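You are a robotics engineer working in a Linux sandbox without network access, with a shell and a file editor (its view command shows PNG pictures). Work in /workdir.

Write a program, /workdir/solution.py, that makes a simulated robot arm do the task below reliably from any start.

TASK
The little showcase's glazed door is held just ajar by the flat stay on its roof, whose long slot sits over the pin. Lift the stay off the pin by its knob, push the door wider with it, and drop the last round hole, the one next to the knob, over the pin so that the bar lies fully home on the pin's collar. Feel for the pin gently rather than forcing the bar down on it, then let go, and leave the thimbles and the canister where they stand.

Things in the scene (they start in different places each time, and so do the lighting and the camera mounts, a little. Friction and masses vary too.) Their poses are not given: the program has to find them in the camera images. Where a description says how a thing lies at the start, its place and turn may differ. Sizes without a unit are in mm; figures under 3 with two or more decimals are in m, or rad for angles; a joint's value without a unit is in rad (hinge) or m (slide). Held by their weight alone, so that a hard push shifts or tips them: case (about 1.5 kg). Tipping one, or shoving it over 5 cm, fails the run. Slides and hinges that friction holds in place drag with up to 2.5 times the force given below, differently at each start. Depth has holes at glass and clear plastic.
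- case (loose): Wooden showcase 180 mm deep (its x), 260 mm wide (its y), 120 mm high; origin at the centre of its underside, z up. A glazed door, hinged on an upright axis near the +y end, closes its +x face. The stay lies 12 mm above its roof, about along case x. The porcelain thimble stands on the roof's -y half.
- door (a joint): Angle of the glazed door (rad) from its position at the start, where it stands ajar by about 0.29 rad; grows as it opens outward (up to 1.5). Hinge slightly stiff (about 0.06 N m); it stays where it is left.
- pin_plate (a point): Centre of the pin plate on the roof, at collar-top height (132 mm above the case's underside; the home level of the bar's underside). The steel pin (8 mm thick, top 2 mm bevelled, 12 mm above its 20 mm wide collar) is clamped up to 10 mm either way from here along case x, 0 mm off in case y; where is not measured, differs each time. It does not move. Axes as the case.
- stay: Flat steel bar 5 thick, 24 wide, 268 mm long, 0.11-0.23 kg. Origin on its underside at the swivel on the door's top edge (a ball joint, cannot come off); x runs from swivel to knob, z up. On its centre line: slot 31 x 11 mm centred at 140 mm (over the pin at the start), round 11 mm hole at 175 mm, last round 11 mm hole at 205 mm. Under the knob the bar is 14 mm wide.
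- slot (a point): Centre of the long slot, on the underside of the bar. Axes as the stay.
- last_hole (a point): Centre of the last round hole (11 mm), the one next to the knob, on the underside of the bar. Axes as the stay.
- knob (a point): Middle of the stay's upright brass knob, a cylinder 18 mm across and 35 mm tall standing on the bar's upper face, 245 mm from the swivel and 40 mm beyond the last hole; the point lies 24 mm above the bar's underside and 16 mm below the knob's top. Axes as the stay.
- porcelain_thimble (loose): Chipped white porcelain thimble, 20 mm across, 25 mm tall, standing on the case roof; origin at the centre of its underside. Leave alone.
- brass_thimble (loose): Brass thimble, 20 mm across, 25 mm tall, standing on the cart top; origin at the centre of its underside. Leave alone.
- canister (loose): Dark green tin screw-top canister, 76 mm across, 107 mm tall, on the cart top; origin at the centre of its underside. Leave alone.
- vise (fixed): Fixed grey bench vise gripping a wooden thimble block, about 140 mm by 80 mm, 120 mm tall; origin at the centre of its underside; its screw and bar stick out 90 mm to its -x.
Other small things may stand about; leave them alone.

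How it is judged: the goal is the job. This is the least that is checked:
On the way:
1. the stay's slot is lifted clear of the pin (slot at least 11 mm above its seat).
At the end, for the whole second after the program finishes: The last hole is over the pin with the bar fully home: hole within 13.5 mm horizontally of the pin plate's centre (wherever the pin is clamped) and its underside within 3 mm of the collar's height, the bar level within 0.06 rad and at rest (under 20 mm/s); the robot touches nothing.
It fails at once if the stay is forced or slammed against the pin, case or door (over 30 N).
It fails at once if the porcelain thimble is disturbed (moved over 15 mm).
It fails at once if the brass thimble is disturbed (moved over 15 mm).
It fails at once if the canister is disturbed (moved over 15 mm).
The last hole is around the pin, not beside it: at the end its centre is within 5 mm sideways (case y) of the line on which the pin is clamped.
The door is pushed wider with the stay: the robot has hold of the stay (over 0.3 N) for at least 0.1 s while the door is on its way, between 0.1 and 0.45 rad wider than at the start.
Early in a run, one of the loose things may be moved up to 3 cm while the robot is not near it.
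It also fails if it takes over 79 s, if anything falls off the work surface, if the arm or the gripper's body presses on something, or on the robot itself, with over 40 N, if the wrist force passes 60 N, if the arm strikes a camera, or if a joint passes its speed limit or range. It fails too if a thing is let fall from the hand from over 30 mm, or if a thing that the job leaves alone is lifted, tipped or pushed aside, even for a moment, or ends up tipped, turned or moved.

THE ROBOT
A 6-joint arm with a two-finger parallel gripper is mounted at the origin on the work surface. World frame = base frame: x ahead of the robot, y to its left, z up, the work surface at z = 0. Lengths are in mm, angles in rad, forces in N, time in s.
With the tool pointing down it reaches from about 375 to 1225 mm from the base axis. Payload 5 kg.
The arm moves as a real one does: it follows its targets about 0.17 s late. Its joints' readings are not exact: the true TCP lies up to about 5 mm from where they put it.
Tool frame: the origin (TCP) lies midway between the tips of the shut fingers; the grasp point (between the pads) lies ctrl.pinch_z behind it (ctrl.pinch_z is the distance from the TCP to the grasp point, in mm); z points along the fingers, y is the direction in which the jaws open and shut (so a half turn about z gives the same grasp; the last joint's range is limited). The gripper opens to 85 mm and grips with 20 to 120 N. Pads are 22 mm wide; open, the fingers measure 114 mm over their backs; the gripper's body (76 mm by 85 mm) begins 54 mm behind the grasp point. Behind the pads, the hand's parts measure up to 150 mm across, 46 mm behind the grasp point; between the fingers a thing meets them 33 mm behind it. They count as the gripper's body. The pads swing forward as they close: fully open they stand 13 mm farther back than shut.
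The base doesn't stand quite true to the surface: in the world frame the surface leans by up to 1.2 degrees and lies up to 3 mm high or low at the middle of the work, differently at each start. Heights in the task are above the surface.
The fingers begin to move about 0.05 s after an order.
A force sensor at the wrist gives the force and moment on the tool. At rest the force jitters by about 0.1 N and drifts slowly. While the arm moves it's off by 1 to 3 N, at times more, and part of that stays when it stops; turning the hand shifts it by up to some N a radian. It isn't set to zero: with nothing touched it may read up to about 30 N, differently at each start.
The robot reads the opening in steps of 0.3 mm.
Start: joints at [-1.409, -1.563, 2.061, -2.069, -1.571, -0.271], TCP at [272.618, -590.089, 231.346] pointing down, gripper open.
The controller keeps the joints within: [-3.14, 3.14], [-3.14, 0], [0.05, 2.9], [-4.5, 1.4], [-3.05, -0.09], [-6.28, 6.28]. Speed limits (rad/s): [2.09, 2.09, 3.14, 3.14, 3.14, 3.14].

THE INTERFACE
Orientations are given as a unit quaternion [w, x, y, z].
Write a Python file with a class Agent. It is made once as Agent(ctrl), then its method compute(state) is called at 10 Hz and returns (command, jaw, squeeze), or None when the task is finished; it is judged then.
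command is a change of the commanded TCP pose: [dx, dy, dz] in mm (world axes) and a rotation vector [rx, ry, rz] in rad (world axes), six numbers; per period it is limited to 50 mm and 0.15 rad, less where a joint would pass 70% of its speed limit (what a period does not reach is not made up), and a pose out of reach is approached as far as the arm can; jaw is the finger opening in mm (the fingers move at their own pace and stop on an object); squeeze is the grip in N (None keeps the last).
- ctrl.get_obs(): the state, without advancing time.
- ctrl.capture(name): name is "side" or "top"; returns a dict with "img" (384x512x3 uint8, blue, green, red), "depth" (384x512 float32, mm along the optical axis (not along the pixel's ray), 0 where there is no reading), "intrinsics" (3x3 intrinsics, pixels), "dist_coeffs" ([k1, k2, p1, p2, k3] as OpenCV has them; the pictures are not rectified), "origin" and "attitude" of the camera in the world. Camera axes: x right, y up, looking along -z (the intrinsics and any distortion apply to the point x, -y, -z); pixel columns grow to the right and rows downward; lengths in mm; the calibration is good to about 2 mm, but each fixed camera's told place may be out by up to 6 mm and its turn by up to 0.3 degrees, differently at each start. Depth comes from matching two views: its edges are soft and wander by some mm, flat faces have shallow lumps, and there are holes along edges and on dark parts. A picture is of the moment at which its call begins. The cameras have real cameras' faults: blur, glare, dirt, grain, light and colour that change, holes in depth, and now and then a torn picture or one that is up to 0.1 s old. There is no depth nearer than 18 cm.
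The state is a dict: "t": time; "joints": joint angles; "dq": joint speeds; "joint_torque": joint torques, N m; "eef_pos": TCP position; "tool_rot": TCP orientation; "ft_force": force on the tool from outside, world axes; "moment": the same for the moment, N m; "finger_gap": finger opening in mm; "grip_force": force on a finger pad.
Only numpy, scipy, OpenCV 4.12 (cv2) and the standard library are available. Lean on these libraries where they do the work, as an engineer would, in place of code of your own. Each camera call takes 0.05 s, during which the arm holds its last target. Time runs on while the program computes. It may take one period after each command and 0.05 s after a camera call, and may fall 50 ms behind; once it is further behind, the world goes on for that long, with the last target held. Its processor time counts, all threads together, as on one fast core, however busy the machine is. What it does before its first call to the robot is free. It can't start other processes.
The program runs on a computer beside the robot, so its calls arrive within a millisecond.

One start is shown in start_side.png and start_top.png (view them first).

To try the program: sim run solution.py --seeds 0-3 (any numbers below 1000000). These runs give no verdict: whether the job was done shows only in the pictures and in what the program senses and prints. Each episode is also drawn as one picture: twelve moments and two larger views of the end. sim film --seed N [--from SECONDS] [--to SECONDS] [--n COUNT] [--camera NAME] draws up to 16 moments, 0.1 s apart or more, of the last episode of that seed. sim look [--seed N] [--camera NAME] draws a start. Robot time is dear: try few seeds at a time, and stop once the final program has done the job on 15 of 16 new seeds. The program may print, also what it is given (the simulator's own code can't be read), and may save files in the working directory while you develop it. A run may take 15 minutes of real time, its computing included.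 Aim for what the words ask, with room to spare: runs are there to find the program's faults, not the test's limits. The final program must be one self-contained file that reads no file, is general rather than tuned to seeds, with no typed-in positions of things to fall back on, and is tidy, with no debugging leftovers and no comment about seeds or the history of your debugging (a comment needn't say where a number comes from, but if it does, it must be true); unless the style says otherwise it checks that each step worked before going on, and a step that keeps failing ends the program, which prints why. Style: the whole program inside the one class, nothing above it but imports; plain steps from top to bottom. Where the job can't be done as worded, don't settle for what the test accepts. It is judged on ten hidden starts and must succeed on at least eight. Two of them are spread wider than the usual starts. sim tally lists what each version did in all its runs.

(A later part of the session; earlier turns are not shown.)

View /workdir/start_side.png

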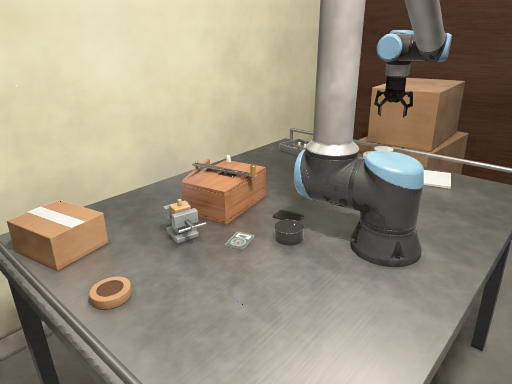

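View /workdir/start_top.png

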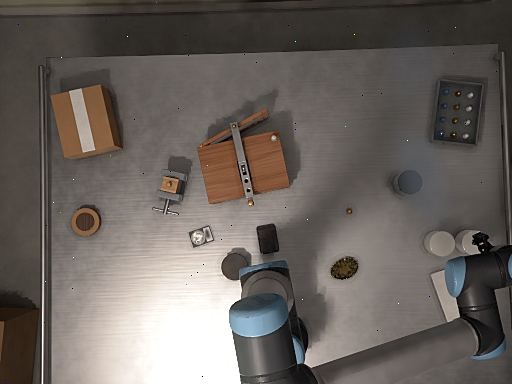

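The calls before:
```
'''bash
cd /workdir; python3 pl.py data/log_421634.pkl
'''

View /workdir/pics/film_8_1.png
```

```text
0.0 travel [ 354.03  451.75   82.34] [ 0.00  0.00  0.00] 62.0 85.5 0.0
0.8 travel [ 334.62  436.28   87.09] [ 0.29 -0.09 -2.07] 62.0 62.0 0.0
1.1 travel [ 246.10  366.02  109.00] [ 1.73  0.38 -1.96] 62.0 62.0 0.0
1.6 travel [ 137.53  278.42  135.82] [-0.86 -1.43  0.25] 62.0 62.0 0.0
1.9 travel [  80.16  230.96  150.07] [-1.71 -0.74  0.02] 62.0 62.0 0.0
2.4 travel [  63.41  188.47  139.21] [-0.44  0.04  0.77] 62.0 62.0 0.0
2.8 travel [  29.85   85.27  108.24] [-0.31 -0.15  1.64] 62.0 62.0 0.0
3.1 travel [  4.21   3.04  83.54] [-1.09 -1.54  0.17] 62.0 62.0 0.0
3.5 travel [ 0.56 -8.86 80.03] [-0.73 -0.86 -0.03] 62.0 62.0 0.0
3.6 desc [ 0.53 -8.93 80.02] [-0.45 -0.74 -0.16] 62.0 62.0 0.0
3.8 desc [ 0.52 -8.96 79.97] [-0.83 -0.67 -0.12] 62.0 62.0 0.0
3.9 desc [ 0.51 -8.94 79.48] [-0.67 -0.98 -0.13] 62.0 62.0 0.0
4.0 desc [ 0.49 -8.93 77.97] [-0.09 -0.59 -0.22] 62.0 62.0 0.0
4.0 desc [ 0.47 -8.92 75.14] [-0.34 -1.13  0.20] 62.0 62.0 0.0
4.2 desc [ 0.46 -8.92 70.98] [-0.59 -0.35  0.44] 62.0 62.0 0.0
4.2 desc [ 0.46 -8.90 65.66] [-0.14 -0.00 -0.11] 62.0 62.0 0.0
4.3 desc [ 0.46 -8.91 59.36] [-0.27 -0.67  0.44] 62.0 62.0 0.0
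4.5 desc [ 0.46 -8.90 52.32] [-0.05 -0.29  0.41] 62.0 62.0 0.0
4.5 desc [ 0.46 -8.91 44.78] [-1.31 -0.57  0.50] 62.0 62.0 0.0
4.7 desc [ 0.46 -8.91 37.08] [-0.72  0.32  0.39] 62.0 62.0 0.0
4.8 desc [ 0.47 -8.92 29.50] [-0.88 -0.71  0.47] 62.0 62.0 0.0
4.8 desc [ 0.49 -8.93 22.30] [-0.92 -0.36  0.35] 62.0 62.0 0.0
5.0 desc [ 0.52 -8.95 15.80] [ 0.13  0.06 -0.36] 62.0 62.0 0.0
5.0 desc [ 0.54 -8.97 10.22] [ 0.19 -0.76 -0.05] 62.0 62.0 0.0
5.2 desc [ 0.55 -8.98  5.80] [-0.53 -0.52  0.46] 62.0 62.0 0.0
5.2 lat [ 0.56 -8.99  2.69] [-0.37 -1.06 -0.69] 62.0 62.0 0.0
5.3 lat [ 0.58 -9.00  0.94] [-0.26 -0.45 -0.02] 62.0 62.0 0.0
5.5 lat [ 0.56 -8.98  0.27] [-0.21 -0.42  0.10] 62.0 62.0 0.0
5.5 lat [ 0.54 -8.99  0.07] [-0.32 -0.54  0.32] 62.0 62.0 0.0
5.7 lat [ 0.53 -8.97  0.02] [-0.14 -0.59  0.14] 62.0 62.0 0.0
5.8 lat [ 0.53 -8.97 -0.00] [-0.37 -0.66  0.20] 62.0 62.0 0.0
5.8 lat [ 0.53 -8.97 -0.00] [-0.26 -0.61  0.29] 61.0 62.0 0.0
6.0 lat [ 0.53 -8.95  0.00] [-0.19 -0.66  0.15] 60.0 61.0 0.0
6.0 lat [ 0.52 -8.96  0.01] [-0.33 -0.75  0.27] 59.0 60.0 0.0
6.2 lat [ 0.53 -8.96  0.00] [-0.17 -0.59  0.35] 58.0 58.9 0.0
6.2 lat [ 0.52 -8.97  0.00] [-0.23 -0.66  0.41] 57.0 57.9 0.0
6.3 lat [ 0.52 -8.97  0.00] [-0.20 -0.37  0.13] 56.0 56.9 0.0
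6.5 lat [ 0.52 -8.96  0.00] [-0.17 -0.47  0.28] 55.0 55.9 0.0
6.5 lat [ 0.53 -8.97  0.00] [-0.32 -0.55  0.29] 54.0 55.2 0.0
6.7 lat [ 0.53 -8.96  0.01] [-0.15 -0.68  0.30] 53.0 54.1 0.0
6.8 lat [ 0.53 -8.96  0.00] [-0.32 -0.67  0.34] 52.0 53.1 0.0
6.8 lat [ 0.53 -8.96  0.00] [-0.28 -0.57  0.41] 51.0 52.1 0.0
7.0 lat [ 0.53 -8.96 -0.00] [-0.33 -0.66  0.19] 50.0 51.1 0.0
7.0 lat [ 0.52 -8.96  0.01] [-0.24 -0.40  0.15] 49.0 50.1 0.0
7.2 lat [ 0.52 -8.97  0.01] [-0.27 -0.49  0.41] 48.0 49.1 0.0
7.2 lat [ 0.52 -8.96  0.01] [-0.06 -0.62  0.39] 47.0 48.1 0.0
7.3 lat [ 0.52 -8.96  0.02] [-0.07 -0.41  0.26] 46.0 47.1 0.0
7.5 lat [ 0.52 -8.97  0.02] [-0.35 -0.47  0.30] 45.0 46.0 0.0
7.5 lat [ 0.52 -8.96  0.01] [-0.23 -0.55  0.34] 44.0 45.0 0.0
7.7 lat [ 0.53 -8.98 -0.00] [-0.27 -0.52  0.30] 43.0 44.0 0.0
7.8 lat [ 0.53 -8.95  0.01] [-0.10 -0.11  0.70] 42.0 43.0 0.1
7.8 lat [ 0.51 -8.95  0.03] [-0.14 -0.69  0.45] 41.0 42.0 0.0
8.0 lat [ 0.52 -8.95  0.01] [-0.23 -0.31  0.40] 40.0 41.0 0.1
8.1 lat [ 0.52 -8.94  0.02] [-0.26 -0.74  0.40] 39.0 40.0 0.0
8.2 lat [ 0.53 -8.96 -0.00] [-0.22 -0.48  0.60] 38.0 39.0 0.1
8.2 lat [ 0.52 -8.96  0.01] [-0.15 -0.44  0.38] 37.0 38.0 0.0
8.3 lat [ 0.51 -8.93  0.02] [ 0.01  0.14  0.88] 36.0 36.9 0.3
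8.4 lat [ 0.48 -8.83  0.10] [ 0.44  0.91  1.41] 36.0 35.9 0.8
8.6 lat [ 0.48 -8.82  0.12] [ 0.54  0.76  1.64] 36.0 35.9 0.7
8.7 lat [ 0.48 -8.82  0.12] [ 0.59  0.84  1.32] 36.0 35.9 0.7
8.8 lat [ 0.48 -8.82  0.12] [ 0.55  0.90  1.57] 36.0 35.9 0.7
8.8 lat [ 0.49 -8.82  0.11] [ 0.52  0.77  1.33] 62.0 35.9 0.7
8.9 lat [ 0.50 -8.91  0.05] [-0.15 -0.68  0.28] 62.0 42.0 0.0
9.1 lat [ 0.53 -8.96  0.00] [-0.18 -0.60  0.25] 62.0 56.7 0.0
9.2 lat [ 0.52 -8.96 -0.00] [-0.41 -0.64  0.29] 62.0 62.0 0.0
9.6 turn [ 0.53 -8.76  0.01] [-0.75 -0.97  0.33] 62.0 62.0 0.0
9.9 turn [ 0.52 -7.10  0.02] [-0.30 -0.35 -0.53] 62.0 62.0 0.0
10.3 turn [ 0.53 -4.19  0.01] [-0.57  0.40  0.47] 62.0 62.0 0.0
10.8 turn [ 0.53 -1.44 -0.00] [-0.35 -0.44 -0.50] 62.0 62.0 0.0
11.1 along [ 0.53 -0.25 -0.01] [ 0.07 -0.47  0.37] 62.0 62.0 0.0
11.2 along [ 0.53 -0.09 -0.01] [-0.30 -0.03 -0.55] 62.0 62.0 0.0
11.2 along [ 0.53 -0.02  0.00] [-0.13 -0.03  0.08] 62.0 62.0 0.0
11.3 along [ 0.53 -0.00  0.01] [-0.27  0.01 -0.25] 62.0 62.0 0.0
11.4 along [ 0.53 -0.00  0.00] [-0.20  0.12 -0.06] 62.0 62.0 0.0
11.6 along [ 0.52 -0.00  0.01] [-0.34  0.05  0.02] 62.0 62.0 0.0
11.7 along [ 0.53  0.00 -0.00] [-0.24  0.08 -0.11] 61.0 62.0 0.0
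11.8 along [ 0.52 -0.00  0.00] [-0.32 -0.07 -0.01] 60.0 61.0 0.0
11.8 along [ 0.52  0.00  0.01] [-0.19  0.24  0.01] 59.0 60.0 0.0
11.9 along [ 0.53 -0.01 -0.01] [ 0.05  0.16 -0.03] 58.0 58.9 0.0
12.1 along [ 0.53  0.02  0.00] [-0.02  0.18 -0.03] 57.0 57.9 0.0
12.2 along [ 0.52 -0.00  0.00] [-0.09  0.04 -0.21] 56.0 56.9 0.0
12.2 along [ 0.52 -0.00  0.01] [-0.35  0.10 -0.07] 55.0 55.9 0.0
12.3 along [ 0.53  0.00  0.01] [-0.22  0.31 -0.00] 54.0 55.2 0.0
12.4 along [ 0.53 -0.00 -0.00] [-0.22  0.26  0.12] 53.0 54.1 0.0
12.6 along [ 0.53 -0.00  0.00] [-0.17  0.12  0.01] 52.0 53.1 0.0
12.7 along [ 0.52 -0.01 -0.00] [-0.24  0.02  0.14] 51.0 52.1 0.0
12.8 along [ 0.53 -0.00  0.01] [-0.05  0.16 -0.08] 50.0 51.1 0.0
12.8 along [ 0.53  0.00 -0.00] [-0.39 -0.02  0.19] 49.0 50.1 0.0
12.9 along [ 0.53  0.00  0.01] [-0.03 -0.03  0.39] 48.0 49.1 0.0
13.1 along [ 0.53 -0.01 -0.00] [-0.01  0.14  0.15] 47.0 48.1 0.0
13.2 along [ 0.52  0.01  0.01] [-0.01  0.21 -0.00] 46.0 47.1 0.0
13.2 along [ 0.53 -0.01  0.00] [-0.16  0.17  0.05] 45.0 46.0 0.0
13.3 along [ 0.52 -0.00  0.01] [-0.32  0.02  0.12] 44.0 45.0 0.0
13.4 along [ 0.53  0.01  0.01] [-0.19  0.40 -0.00] 43.0 44.0 0.0
13.6 along [ 0.52  0.01  0.02] [-0.23  0.18 -0.06] 42.0 43.0 0.0
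13.7 along [ 0.53  0.00  0.00] [-0.34  0.09  0.09] 41.0 42.0 0.0
13.8 along [ 0.53 -0.01 -0.00] [-0.13  0.14  0.13] 40.0 41.0 0.0
13.8 along [ 0.53 -0.01 -0.01] [-0.15  0.06 -0.05] 39.0 40.0 0.0
13.9 along [ 0.52 -0.00  0.01] [-0.12  0.16  0.12] 38.0 39.0 0.0
14.1 along [ 0.53 -0.00 -0.01] [-0.34  0.00 -0.08] 37.0 38.0 0.0
14.2 along [ 0.53  0.00  0.00] [-0.26  0.16 -0.03] 36.0 36.9 0.0
14.2 along [ 0.52  0.00  0.01] [-0.17  0.00  0.12] 35.0 35.9 0.0
14.3 along [ 0.51  0.00  0.02] [-0.22  0.20  0.08] 34.0 34.9 0.0
14.4 along [ 0.53 -0.01 -0.01] [ 0.13  0.09  0.16] 33.0 34.2 0.0
14.6 along [ 0.53  0.01  0.01] [-0.14  0.11 -0.01] 32.0 33.1 0.0
14.7 along [ 0.52 -0.01  0.00] [-0.13  0.36  0.14] 31.0 32.1 0.0
14.8 along [ 0.52  0.01  0.00] [-0.23  0.32  0.01] 30.0 31.1 0.0
14.8 along [ 0.52  0.01  0.02] [-0.06  0.04  0.12] 29.0 30.1 0.0
14.9 along [ 0.53  0.01  0.00] [-0.26  0.15  0.09] 28.0 29.1 0.0
15.1 along [ 0.52  0.00  0.01] [-0.06 -0.17  0.01] 27.0 28.1 0.0
15.2 along [ 0.51  0.01  0.02] [-0.11  0.16 -0.14] 26.0 27.1 0.0
15.2 along [ 0.52 -0.00  0.01] [-0.25 -0.04 -0.12] 25.0 26.1 0.0
15.3 along [ 0.53 -0.01 -0.01] [-0.34  0.06  0.20] 24.0 25.0 0.0
15.4 along [ 0.45  0.02  0.06] [-0.78  0.36  0.13] 23.0 24.0 0.3
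15.6 along [ 0.45  0.04  0.07] [-0.41  0.12  0.19] 22.0 23.0 0.2
15.7 along [ 0.41  0.06  0.11] [-0.58  0.06  0.24] 21.0 22.0 0.3
15.8 along [ 0.40  0.06  0.12] [-0.43 -0.26  0.18] 20.0 21.0 0.3
15.8 along [ 0.39  0.08  0.13] [-0.64 -0.23  0.57] 19.0 20.0 0.3
15.9 along [ 0.38  0.08  0.14] [-0.45 -0.05  0.45] 18.0 19.0 0.3
16.1 along [ 0.40  0.09  0.15] [ 0.13 -0.33  1.41] 17.0 18.0 1.8
16.1 along [ 0.39  0.11  0.18] [ 0.01 -0.46  2.71] 16.0 17.2 14.2
16.2 along [ 0.39  0.12  0.20] [ 0.32 -0.44  2.88] 15.0 17.0 20.4
16.4 along [ 0.40  0.12  0.18] [ 0.32 -0.45  2.84] 14.0 17.0 20.4
16.4 along [ 0.40  0.11  0.19] [ 0.15 -0.43  2.88] 13.0 17.0 20.4
16.6 along [ 0.39  0.11  0.20] [ 0.47 -0.77  2.82] 13.0 17.0 20.4
16.6 along [ 0.39  0.12  0.21] [ 0.15 -0.50  2.92] 13.0 17.0 20.4
16.8 along [ 0.40  0.12  0.19] [ 0.42 -0.60  3.13] 13.0 17.0 20.4
16.9 along [ 0.40  0.11  0.19] [ 0.42 -0.57  2.95] 13.0 17.0 20.4
16.9 along [ 0.40  0.10  0.19] [ 0.55 -0.36  2.94] 50.0 17.0 20.4
17.1 along [ 0.46  0.06  0.10] [ 0.16 -0.12  0.22] 50.0 23.0 0.0
17.1 along [ 0.52  0.00  0.02] [ 0.00 -0.19  0.10] 50.0 37.7 0.0
17.2 along [ 0.53 -0.00 -0.00] [ 0.01 -0.17  0.07] 50.0 49.8 0.0
17.6 turn [ 0.52  0.00  0.01] [-0.03 -0.37 -0.21] 50.0 50.1 0.0
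17.9 turn [ 0.46 -0.02 -0.00] [-0.17 -0.37 -0.53] 50.0 50.1 0.0
18.4 turn [ 0.30  0.00 -0.00] [-0.86 -0.61  0.34] 50.0 50.1 0.0
18.8 turn [ 0.12  0.01  0.00] [-0.29 -0.20  0.92] 50.0 50.1 0.0
19.1 turn [ 0.01  0.01  0.01] [-0.03  0.02 -0.61] 30.0 50.1 0.0
19.6 turn [ 0.01  0.00 -0.01] [-0.71 -0.44 -0.20] 30.0 30.1 0.0
19.8 grip [-0.00 -0.00  0.01] [-0.54 -0.29 -0.13] 28.5 30.1 0.0
19.9 grip [-0.00  0.00  0.02] [-0.55 -0.31 -0.06] 27.0 28.6 0.0
19.9 grip [-0.00  0.01  0.01] [-0.52 -0.39 -0.10] 25.5 27.1 0.0
20.1 grip [-0.00  0.00  0.01] [-0.47 -0.40 -0.12] 24.0 25.6 0.0
20.1 grip [ 0.01 -0.00 -0.00] [-0.37 -0.19 -0.27] 22.5 24.0 0.0
20.2 grip [ 0.00  0.01  0.00] [-0.64 -0.14 -0.12] 21.0 22.5 0.0
20.4 grip [-0.00  0.01  0.01] [-0.63 -0.13 -0.16] 19.5 21.0 0.0
20.4 grip [-0.00  0.00  0.01] [-0.65 -0.16 -0.21] 18.0 19.5 0.1
20.6 grip [-0.01  0.01  0.01] [-0.55 -0.17 -0.11] 16.5 18.0 0.7
20.6 grip [-0.01  0.03  0.04] [ 0.51 -0.51  1.46] 15.0 17.0 19.6
20.8 grip [-0.01  0.04  0.06] [ 0.38 -0.31  1.33] 13.5 17.0 19.6
20.9 grip [-0.01  0.03  0.05] [ 0.44 -0.45  1.39] 12.0 17.0 19.6
20.9 grip [-0.00  0.03  0.05] [ 0.47 -0.20  1.35] 10.5 17.0 19.6
21.1 grip [-0.02  0.04  0.06] [ 0.37 -0.40  1.48] 9.0 17.0 19.6
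21.1 grip [-0.01  0.03  0.06] [ 0.40 -0.36  1.24] 0.0 17.0 19.6
21.2 grip [-0.01  0.03  0.05] [ 0.12 -0.34  1.41] 0.0 17.0 19.6
21.4 grip [-0.01  0.04  0.05] [ 0.41 -0.52  1.41] 0.0 17.0 19.6
21.4 grip [-0.01  0.03  0.04] [ 0.40 -0.47  1.46] 0.0 17.0 19.6
21.6 grip [-0.00  0.02  0.05] [ 0.29 -0.61  1.55] 0.0 17.0 19.6
21.6 grip [-0.01  0.03  0.06] [ 0.41 -0.54  1.43] 0.0 17.0 19.6
21.8 grip [-0.01  0.03  0.05] [ 0.28 -0.45  1.54] 0.0 17.0 19.6
21.9 grip [-0.01  0.02  0.04] [ 0.36 -0.40  1.45] 0.0 17.0 19.6
21.9 up [-0.01  0.02  0.05] [ 0.26 -0.36  1.38] 0.0 17.0 19.6
22.1 up [-0.01  0.03  0.08] [-0.12 -0.04  0.91] 0.0 17.0 19.5
22.1 up [ 0.00 -0.02  0.28] [-1.66 -0.06 -1.17] 0.0 17.0 19.5
22.2 up [-0.00 -0.04  0.98] [-2.06 -0.04 -1.19] 0.0 17.0 19.5
22.4 up [ 0.01 -0.03  2.15] [-1.53 -0.05 -0.90] 0.0 17.0 19.5
22.4 up [ 0.00 -0.04  3.52] [-1.61 -0.25 -1.43] 0.0 17.0 19.5
22.6 up [ 0.00 -0.03  4.74] [-1.54 -0.43 -1.33] 0.0 17.0 19.5
22.6 up [ 0.00 -0.03  5.50] [-1.21 -0.50 -1.28] 0.0 17.0 19.5
22.8 up [ 0.00 -0.04  5.81] [-1.62 -0.60 -1.43] 0.0 17.0 19.5
22.9 up [ 0.02 -0.05  5.90] [-1.70 -0.39 -1.59] 0.0 17.0 19.5
22.9 up [ 0.01 -0.05  5.93] [-1.79 -0.74 -1.28] 0.0 17.0 19.5
23.1 up [ 0.02 -0.06  5.92] [-1.64 -0.85 -1.54] 0.0 17.0 19.5
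23.1 up [ 0.02 -0.05  5.93] [-1.35 -0.72 -1.16] 0.0 17.0 19.6
23.2 up [ 0.02 -0.05  5.94] [-1.54 -0.51 -1.24] 0.0 17.0 19.6
23.4 push [ 0.03 -0.06  5.93] [-1.61 -0.64 -1.30] 0.0 17.0 19.6
23.4 push [ 0.02 -0.06  5.93] [-1.13 -0.89 -1.16] 0.0 17.0 19.6
23.6 push [-0.04 -0.08  5.87] [ 0.69 -0.77 -0.81] 0.0 17.0 19.6
23.6 push [-0.26 -0.10  5.83] [ 1.12 -0.66 -1.02] 0.0 17.0 19.6
23.8 push [-0.54 -0.09  5.83] [ 0.84 -0.53 -1.07] 0.0 17.0 19.6
23.9 push [-0.83 -0.08  5.84] [ 0.84  0.03 -0.94] 0.0 17.0 19.6
23.9 push [-1.13 -0.08  5.83] [ 0.79 -0.47 -1.08] 0.0 17.0 19.6
24.1 push [-1.42 -0.06  5.84] [ 1.26  0.04 -1.23] 0.0 17.0 19.6
24.1 push [-1.73 -0.04  5.85] [ 1.36  0.29 -1.17] 0.0 17.0 19.6
24.2 push [-2.03 -0.02  5.87] [ 1.43  0.46 -0.82] 0.0 17.0 19.6
24.4 push [-2.32 -0.04  5.85] [ 1.65  0.59 -0.68] 0.0 17.0 19.6
24.4 push [-2.63 -0.03  5.86] [ 1.59  0.18 -0.93] 0.0 17.0 19.6
24.6 push [-2.92 -0.03  5.87] [ 1.29  0.24 -1.38] 0.0 17.0 19.6
24.6 push [-3.22 -0.03  5.86] [ 1.45  0.08 -1.31] 0.0 17.0 19.6
24.8 push [-3.52 -0.03  5.85] [ 1.22  0.08 -1.37] 0.0 17.0 19.6
24.9 push [-3.82 -0.05  5.84] [ 1.20  0.48 -0.92] 0.0 17.0 19.6
24.9 push [-4.12 -0.05  5.83] [ 1.36  0.16 -1.15] 0.0 17.0 19.6
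25.1 push [-4.42 -0.03  5.85] [ 1.57  0.48 -1.14] 0.0 17.0 19.6
25.1 push [-4.72 -0.04  5.85] [ 1.30  0.38 -0.95] 0.0 17.0 19.6
25.2 push [-5.02 -0.05  5.84] [ 1.16  0.10 -0.93] 0.0 17.0 19.6
25.4 push [-5.32 -0.03  5.85] [ 1.41  0.38 -1.04] 0.0 17.0 19.6
25.4 push [-5.62 -0.05  5.86] [ 1.39  0.46 -1.01] 0.0 17.0 19.6
25.6 push [-5.91 -0.05  5.84] [ 1.31  0.31 -1.51] 0.0 17.0 19.6
25.6 push [-6.22 -0.05  5.86] [ 1.25  0.12 -1.19] 0.0 17.0 19.6
25.8 push [-6.52 -0.05  5.84] [ 1.11  0.07 -1.21] 0.0 17.0 19.6
25.9 push [-6.81 -0.05  5.84] [ 0.83 -0.02 -1.13] 0.0 17.0 19.6
25.9 push [-7.12 -0.05  5.83] [ 1.06 -0.13 -0.82] 0.0 17.0 19.6
26.1 push [-7.41 -0.06  5.83] [ 0.90  0.37 -1.02] 0.0 17.0 19.6
26.1 push [-7.72 -0.06  5.84] [ 1.37  0.22 -1.40] 0.0 17.0 19.6
26.2 push [-8.01 -0.04  5.84] [ 1.14  0.24 -1.45] 0.0 17.0 19.6
26.4 push [-8.32 -0.06  5.85] [ 1.21  0.40 -1.21] 0.0 17.0 19.6
26.4 push [-8.61 -0.06  5.84] [ 1.59  0.26 -1.26] 0.0 17.0 19.6
26.6 push [-8.91 -0.05  5.84] [ 1.57  0.47 -1.30] 0.0 17.0 19.6
26.6 push [-9.21 -0.07  5.84] [ 1.47  0.36 -0.98] 0.0 17.0 19.6
26.8 push [-9.52 -0.06  5.84] [ 1.61  0.35 -1.27] 0.0 17.0 19.6
26.9 push [-9.81 -0.06  5.82] [ 1.55  0.26 -0.93] 0.0 17.0 19.6
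26.9 push [-10.11  -0.07   5.83] [ 1.41  0.14 -1.10] 0.0 17.0 19.6
27.1 push [-10.41  -0.07   5.82] [ 1.55  0.04 -0.93] 0.0 17.0 19.6
27.1 push [-10.71  -0.07   5.83] [ 1.59  0.55 -1.23] 0.0 17.0 19.6
27.2 push [-11.00  -0.08   5.82] [ 1.58  0.29 -1.16] 0.0 17.0 19.6
27.4 push [-11.31  -0.07   5.82] [ 1.63  0.33 -0.95] 0.0 17.0 19.6
27.4 push [-11.61  -0.07   5.84] [ 1.34  0.06 -1.73] 0.0 17.0 19.6
27.6 push [-11.91  -0.07   5.83] [ 1.59  0.31 -1.30] 0.0 17.0 19.6
27.6 push [-12.21  -0.07   5.82] [ 1.64  0.22 -1.57] 0.0 17.0 19.6
27.8 push [-12.51  -0.08   5.83] [ 1.62 -0.04 -1.12] 0.0 17.0 19.6
27.9 push [-12.81  -0.08   5.82] [ 1.58 -0.22 -1.13] 0.0 17.0 19.6
27.9 push [-13.10  -0.07   5.82] [ 1.64 -0.05 -1.40] 0.0 17.0 19.6
28.1 push [-13.40  -0.08   5.82] [ 1.19 -0.08 -1.14] 0.0 17.0 19.6
28.1 push [-13.70  -0.09   5.82] [ 1.06 -0.24 -1.07] 0.0 17.0 19.6
28.2 push [-14.01  -0.07   5.82] [ 1.44  0.13 -1.31] 0.0 17.0 19.6
28.4 push [-14.31  -0.09   5.82] [ 1.14  0.12 -1.18] 0.0 17.0 19.6
28.4 push [-14.61  -0.09   5.83] [ 1.36  0.18 -1.10] 0.0 17.0 19.6
28.6 push [-14.90  -0.09   5.81] [ 1.58  0.39 -1.26] 0.0 17.0 19.6
28.6 push [-15.21  -0.08   5.82] [ 1.70  0.23 -1.16] 0.0 17.0 19.6
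28.8 push [-15.49  -0.09   5.80] [ 1.33  0.16 -1.20] 0.0 17.0 19.6
28.9 push [-15.82  -0.08   5.83] [ 1.40  0.07 -1.46] 0.0 17.0 19.6
28.9 push [-16.10  -0.09   5.82] [ 1.30 -0.19 -1.41] 0.0 17.0 19.6
29.1 push [-16.40  -0.08   5.82] [ 1.05 -0.13 -1.49] 0.0 17.0 19.6
29.1 push [-16.70  -0.09   5.81] [ 0.98 -0.33 -1.52] 0.0 17.0 19.6
29.2 push [-17.00  -0.10   5.81] [ 1.27 -0.34 -1.36] 0.0 17.0 19.6
29.4 push [-17.30  -0.10   5.81] [ 1.49 -0.11 -1.50] 0.0 17.0 19.6
29.4 push [-17.60  -0.08   5.83] [ 1.34 -0.27 -1.26] 0.0 17.0 19.6
29.6 push [-17.90  -0.09   5.80] [ 1.28 -0.43 -1.03] 0.0 17.0 19.6
29.6 push [-18.20  -0.10   5.81] [ 1.43 -0.27 -1.20] 0.0 17.0 19.6
29.8 push [-18.50  -0.10   5.81] [ 1.34 -0.16 -0.99] 0.0 17.0 19.6
29.9 push [-18.80  -0.10   5.81] [ 1.31 -0.16 -1.19] 0.0 17.0 19.6
29.9 push [-19.10  -0.10   5.82] [ 1.20 -0.28 -1.41] 0.0 17.0 19.6
30.1 push [-19.39  -0.10   5.80] [ 1.96 -0.19 -0.90] 0.0 17.0 19.6
30.1 push [-19.66  -0.12   5.78] [ 2.59 -0.65 -0.63] 0.0 17.0 19.6
30.2 push [-19.92  -0.16   5.74] [ 2.64 -1.10 -0.76] 0.0 17.0 19.6
30.4 push [-20.21  -0.18   5.73] [ 2.55 -0.99 -0.83] 0.0 17.0 19.6
30.4 push [-20.50  -0.18   5.72] [ 2.38 -1.33 -1.08] 0.0 17.0 19.6
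30.6 push [-20.79  -0.18   5.71] [ 2.48 -1.47 -0.83] 0.0 17.0 19.6
30.6 push [-21.11  -0.17   5.74] [ 2.43 -1.45 -0.59] 0.0 17.0 19.6
30.8 push [-21.39  -0.19   5.69] [ 2.80 -1.51 -1.04] 0.0 17.0 19.6
30.9 push [-21.69  -0.19   5.71] [ 2.70 -1.24 -0.91] 0.0 17.0 19.6
30.9 push [-21.99  -0.19   5.71] [ 2.49 -1.17 -1.14] 0.0 17.0 19.6
31.1 push [-22.29  -0.18   5.71] [ 2.68 -1.28 -1.28] 0.0 17.0 19.6
31.1 push [-22.60  -0.18   5.72] [ 2.64 -1.40 -1.20] 0.0 17.0 19.6
31.2 push [-22.90  -0.18   5.71] [ 2.47 -1.25 -1.05] 0.0 17.0 19.6
31.4 push [-23.19  -0.19   5.71] [ 2.74 -0.97 -0.87] 0.0 17.0 19.6
31.4 push [-23.47  -0.17   5.72] [ 3.02 -0.86 -0.93] 0.0 17.0 19.6
31.6 push [-23.61  -0.17   5.71] [ 2.76 -0.74 -0.93] 0.0 17.0 19.6
31.6 push [-23.66  -0.19   5.70] [ 2.99 -1.04 -0.86] 0.0 17.0 19.6
31.8 push [-23.68  -0.18   5.71] [ 2.90 -0.77 -1.06] 0.0 17.0 19.6
31.9 push [-23.68  -0.18   5.71] [ 2.93 -1.08 -1.05] 0.0 17.0 19.6
31.9 back [-23.68  -0.18   5.70] [ 3.06 -0.85 -0.99] 0.0 17.0 19.6
32.0 back [-23.67  -0.17   5.71] [ 2.55 -0.83 -1.17] 0.0 17.0 19.6
32.1 back [-23.60  -0.12   5.77] [ 0.44 -0.67 -1.51] 0.0 17.0 19.6
32.2 back [-23.47  -0.10   5.86] [-0.61 -0.70 -1.48] 0.0 17.0 19.6
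32.4 back [-23.25  -0.09   5.90] [-1.09 -0.81 -1.36] 0.0 17.0 19.6
32.5 back [-22.97  -0.09   5.92] [-1.13 -0.91 -1.57] 0.0 17.0 19.6
32.5 back [-22.69  -0.07   5.92] [-0.95 -0.83 -1.35] 0.0 17.0 19.6
32.6 back [-22.38  -0.09   5.90] [-1.17 -0.63 -1.47] 0.0 17.0 19.6
32.8 back [-22.09  -0.08   5.92] [-0.83 -0.56 -1.23] 0.0 17.0 19.6
32.9 back [-21.81  -0.08   5.92] [-1.12 -0.64 -1.29] 0.0 17.0 19.6
33.0 back [-21.51  -0.06   5.92] [-1.07 -0.86 -1.07] 0.0 17.0 19.6
33.0 back [-21.22  -0.08   5.92] [-1.23 -0.57 -1.06] 0.0 17.0 19.6
33.1 back [-20.91  -0.07   5.92] [-1.09 -0.65 -1.24] 0.0 17.0 19.6
33.2 back [-20.62  -0.07   5.92] [-1.18 -0.51 -1.13] 0.0 17.0 19.6
33.4 back [-20.33  -0.07   5.91] [-1.13 -0.60 -1.48] 0.0 17.0 19.6
33.5 back [-20.05  -0.08   5.93] [-1.57 -0.46 -1.40] 0.0 17.0 19.6
33.5 back [-19.74  -0.06   5.92] [-1.27 -0.93 -1.42] 0.0 17.0 19.6
33.6 back [-19.44  -0.07   5.91] [-1.15 -0.68 -1.35] 0.0 17.0 19.6
33.8 back [-19.18  -0.07   5.92] [-1.16 -0.61 -1.74] 0.0 17.0 19.6
33.9 back [-19.03  -0.06   5.92] [-1.58 -0.33 -1.55] 0.0 17.0 19.6
34.0 back [-18.98  -0.07   5.92] [-1.22 -0.40 -1.45] 0.0 17.0 19.6
34.0 back [-18.98  -0.06   5.93] [-1.26 -0.33 -1.53] 0.0 17.0 19.6
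34.1 back [-18.96  -0.06   5.92] [-1.33 -0.55 -1.71] 0.0 17.0 19.6
34.2 down [-18.96  -0.07   5.91] [-1.22 -0.47 -1.54] 0.0 17.0 19.6
34.4 down [-18.95  -0.06   5.89] [-1.39 -0.18 -1.58] 0.0 17.0 19.6
34.5 down [-18.96  -0.07   5.80] [-0.93 -0.59 -1.43] 0.0 17.0 19.6
34.5 down [-18.95  -0.07   5.63] [-0.54 -0.57 -1.30] 0.0 17.0 19.6
34.6 down [-18.91  -0.08   5.40] [-0.18 -0.38 -0.81] 0.0 17.0 19.6
34.8 down [-18.89  -0.08   5.20] [ 0.32 -0.46 -1.17] 0.0 17.0 19.6
34.9 down [-18.86  -0.10   4.98] [ 0.58 -0.42 -1.10] 0.0 17.0 19.6
35.0 down [-18.84  -0.10   4.77] [ 0.95 -0.14 -1.02] 0.0 17.0 19.6
35.0 down [-18.82  -0.11   4.55] [ 1.15 -0.37 -1.02] 0.0 17.0 19.6
35.1 down [-18.82  -0.10   4.36] [ 0.82 -0.38 -0.82] 0.0 17.0 19.6
35.2 down [-18.83  -0.10   4.16] [ 1.15 -0.52 -0.69] 0.0 17.0 19.6
35.4 down [-18.83  -0.10   3.96] [ 0.91 -0.50 -0.93] 0.0 17.0 19.6
35.5 down [-18.82  -0.10   3.76] [ 1.20 -0.69 -0.62] 0.0 17.0 19.6
35.5 down [-18.82  -0.11   3.55] [ 1.29 -0.52 -0.78] 0.0 17.0 19.6
35.6 down [-18.84  -0.09   3.37] [ 1.34 -0.39 -0.88] 0.0 17.0 19.6
35.8 down [-18.82  -0.10   3.16] [ 1.15 -0.59 -0.62] 0.0 17.0 19.6
35.9 down [-18.83  -0.10   2.97] [ 1.00 -0.83 -0.84] 0.0 17.0 19.6
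36.0 down [-18.84  -0.09   2.78] [ 1.32 -0.57 -0.47] 0.0 17.0 19.6
36.0 down [-18.84  -0.09   2.58] [ 1.22 -0.61 -0.54] 0.0 17.0 19.6
36.1 down [-18.84  -0.10   2.37] [ 1.25 -0.67 -0.78] 0.0 17.0 19.6
36.2 down [-18.83  -0.10   2.16] [ 1.31 -0.72 -0.68] 0.0 17.0 19.6
36.4 down [-18.84  -0.11   1.97] [ 1.28 -0.66 -0.53] 0.0 17.0 19.6
36.5 down [-18.84  -0.10   1.77] [ 1.36 -0.62 -0.35] 0.0 17.0 19.6
36.5 down [-18.85  -0.09   1.58] [ 1.27 -0.68 -0.76] 0.0 17.0 19.6
36.6 down [-18.84  -0.08   1.39] [ 1.05 -0.69 -0.75] 0.0 17.0 19.6
36.8 down [-18.85  -0.10   1.19] [ 1.07 -0.42 -0.46] 0.0 17.0 19.6
36.9 down [-18.84  -0.10   0.98] [ 0.93 -0.52 -0.59] 0.0 17.0 19.6
37.0 down [-18.84  -0.10   0.78] [ 1.13 -0.12 -0.57] 0.0 17.0 19.6
37.0 down [-18.85  -0.09   0.58] [ 1.14 -0.29 -0.38] 0.0 17.0 19.6
37.1 down [-18.84  -0.09   0.38] [ 0.85 -0.37 -0.57] 0.0 17.0 19.6
37.2 down [-18.86  -0.09   0.19] [ 1.00 -0.53 -0.45] 0.0 17.0 19.6
37.4 down [-18.86  -0.08   0.01] [ 0.87 -0.35 -0.50] 0.0 17.0 19.6
37.5 down [-18.85  -0.09  -0.20] [ 1.07 -0.41 -0.15] 0.0 17.0 19.7
37.5 down [-18.92  -0.02  -0.32] [ 1.50 -0.70  2.25] 0.0 17.0 19.9
37.6 down [-19.01   0.07  -0.38] [ 1.88 -0.72  4.19] 0.0 17.0 20.0
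37.8 down [-19.08   0.14  -0.46] [ 2.44 -0.87  6.02] 0.0 17.0 20.2
37.9 down [-19.15   0.21  -0.53] [ 2.92 -1.13  8.00] 0.0 17.0 20.4
38.0 down [-19.20   0.27  -0.55] [ 3.08 -1.38  8.69] 0.0 17.0 20.4
38.0 down [-19.21   0.28  -0.55] [ 3.03 -1.47  9.17] 0.0 17.0 20.5
38.1 down [-19.20   0.27  -0.56] [ 2.96 -1.48  8.96] 0.0 17.0 20.4
38.2 down [-19.21   0.27  -0.56] [ 3.16 -1.23  9.10] 0.0 17.0 20.4
38.4 down [-19.21   0.28  -0.56] [ 3.15 -1.35  8.95] 40.0 17.0 20.4
38.5 down [-19.13   0.15  -0.73] [-0.39 -0.87  0.22] 40.0 23.0 0.0
38.5 down [-19.01   0.01  -0.96] [-0.37 -0.74  0.18] 40.0 37.7 0.0
38.6 down [-19.00  -0.01  -0.99] [-0.46 -0.66  0.21] 40.0 40.0 0.0
38.8 down [-19.00   0.00  -0.98] [-0.62 -0.50  0.16] 40.0 40.0 0.0
38.9 down [-18.99   0.00  -1.00] [-0.69 -0.43  0.28] 40.0 40.0 0.0
39.0 down [-18.99   0.01  -1.00] [-0.42 -0.64  0.34] 40.0 40.0 0.0
```

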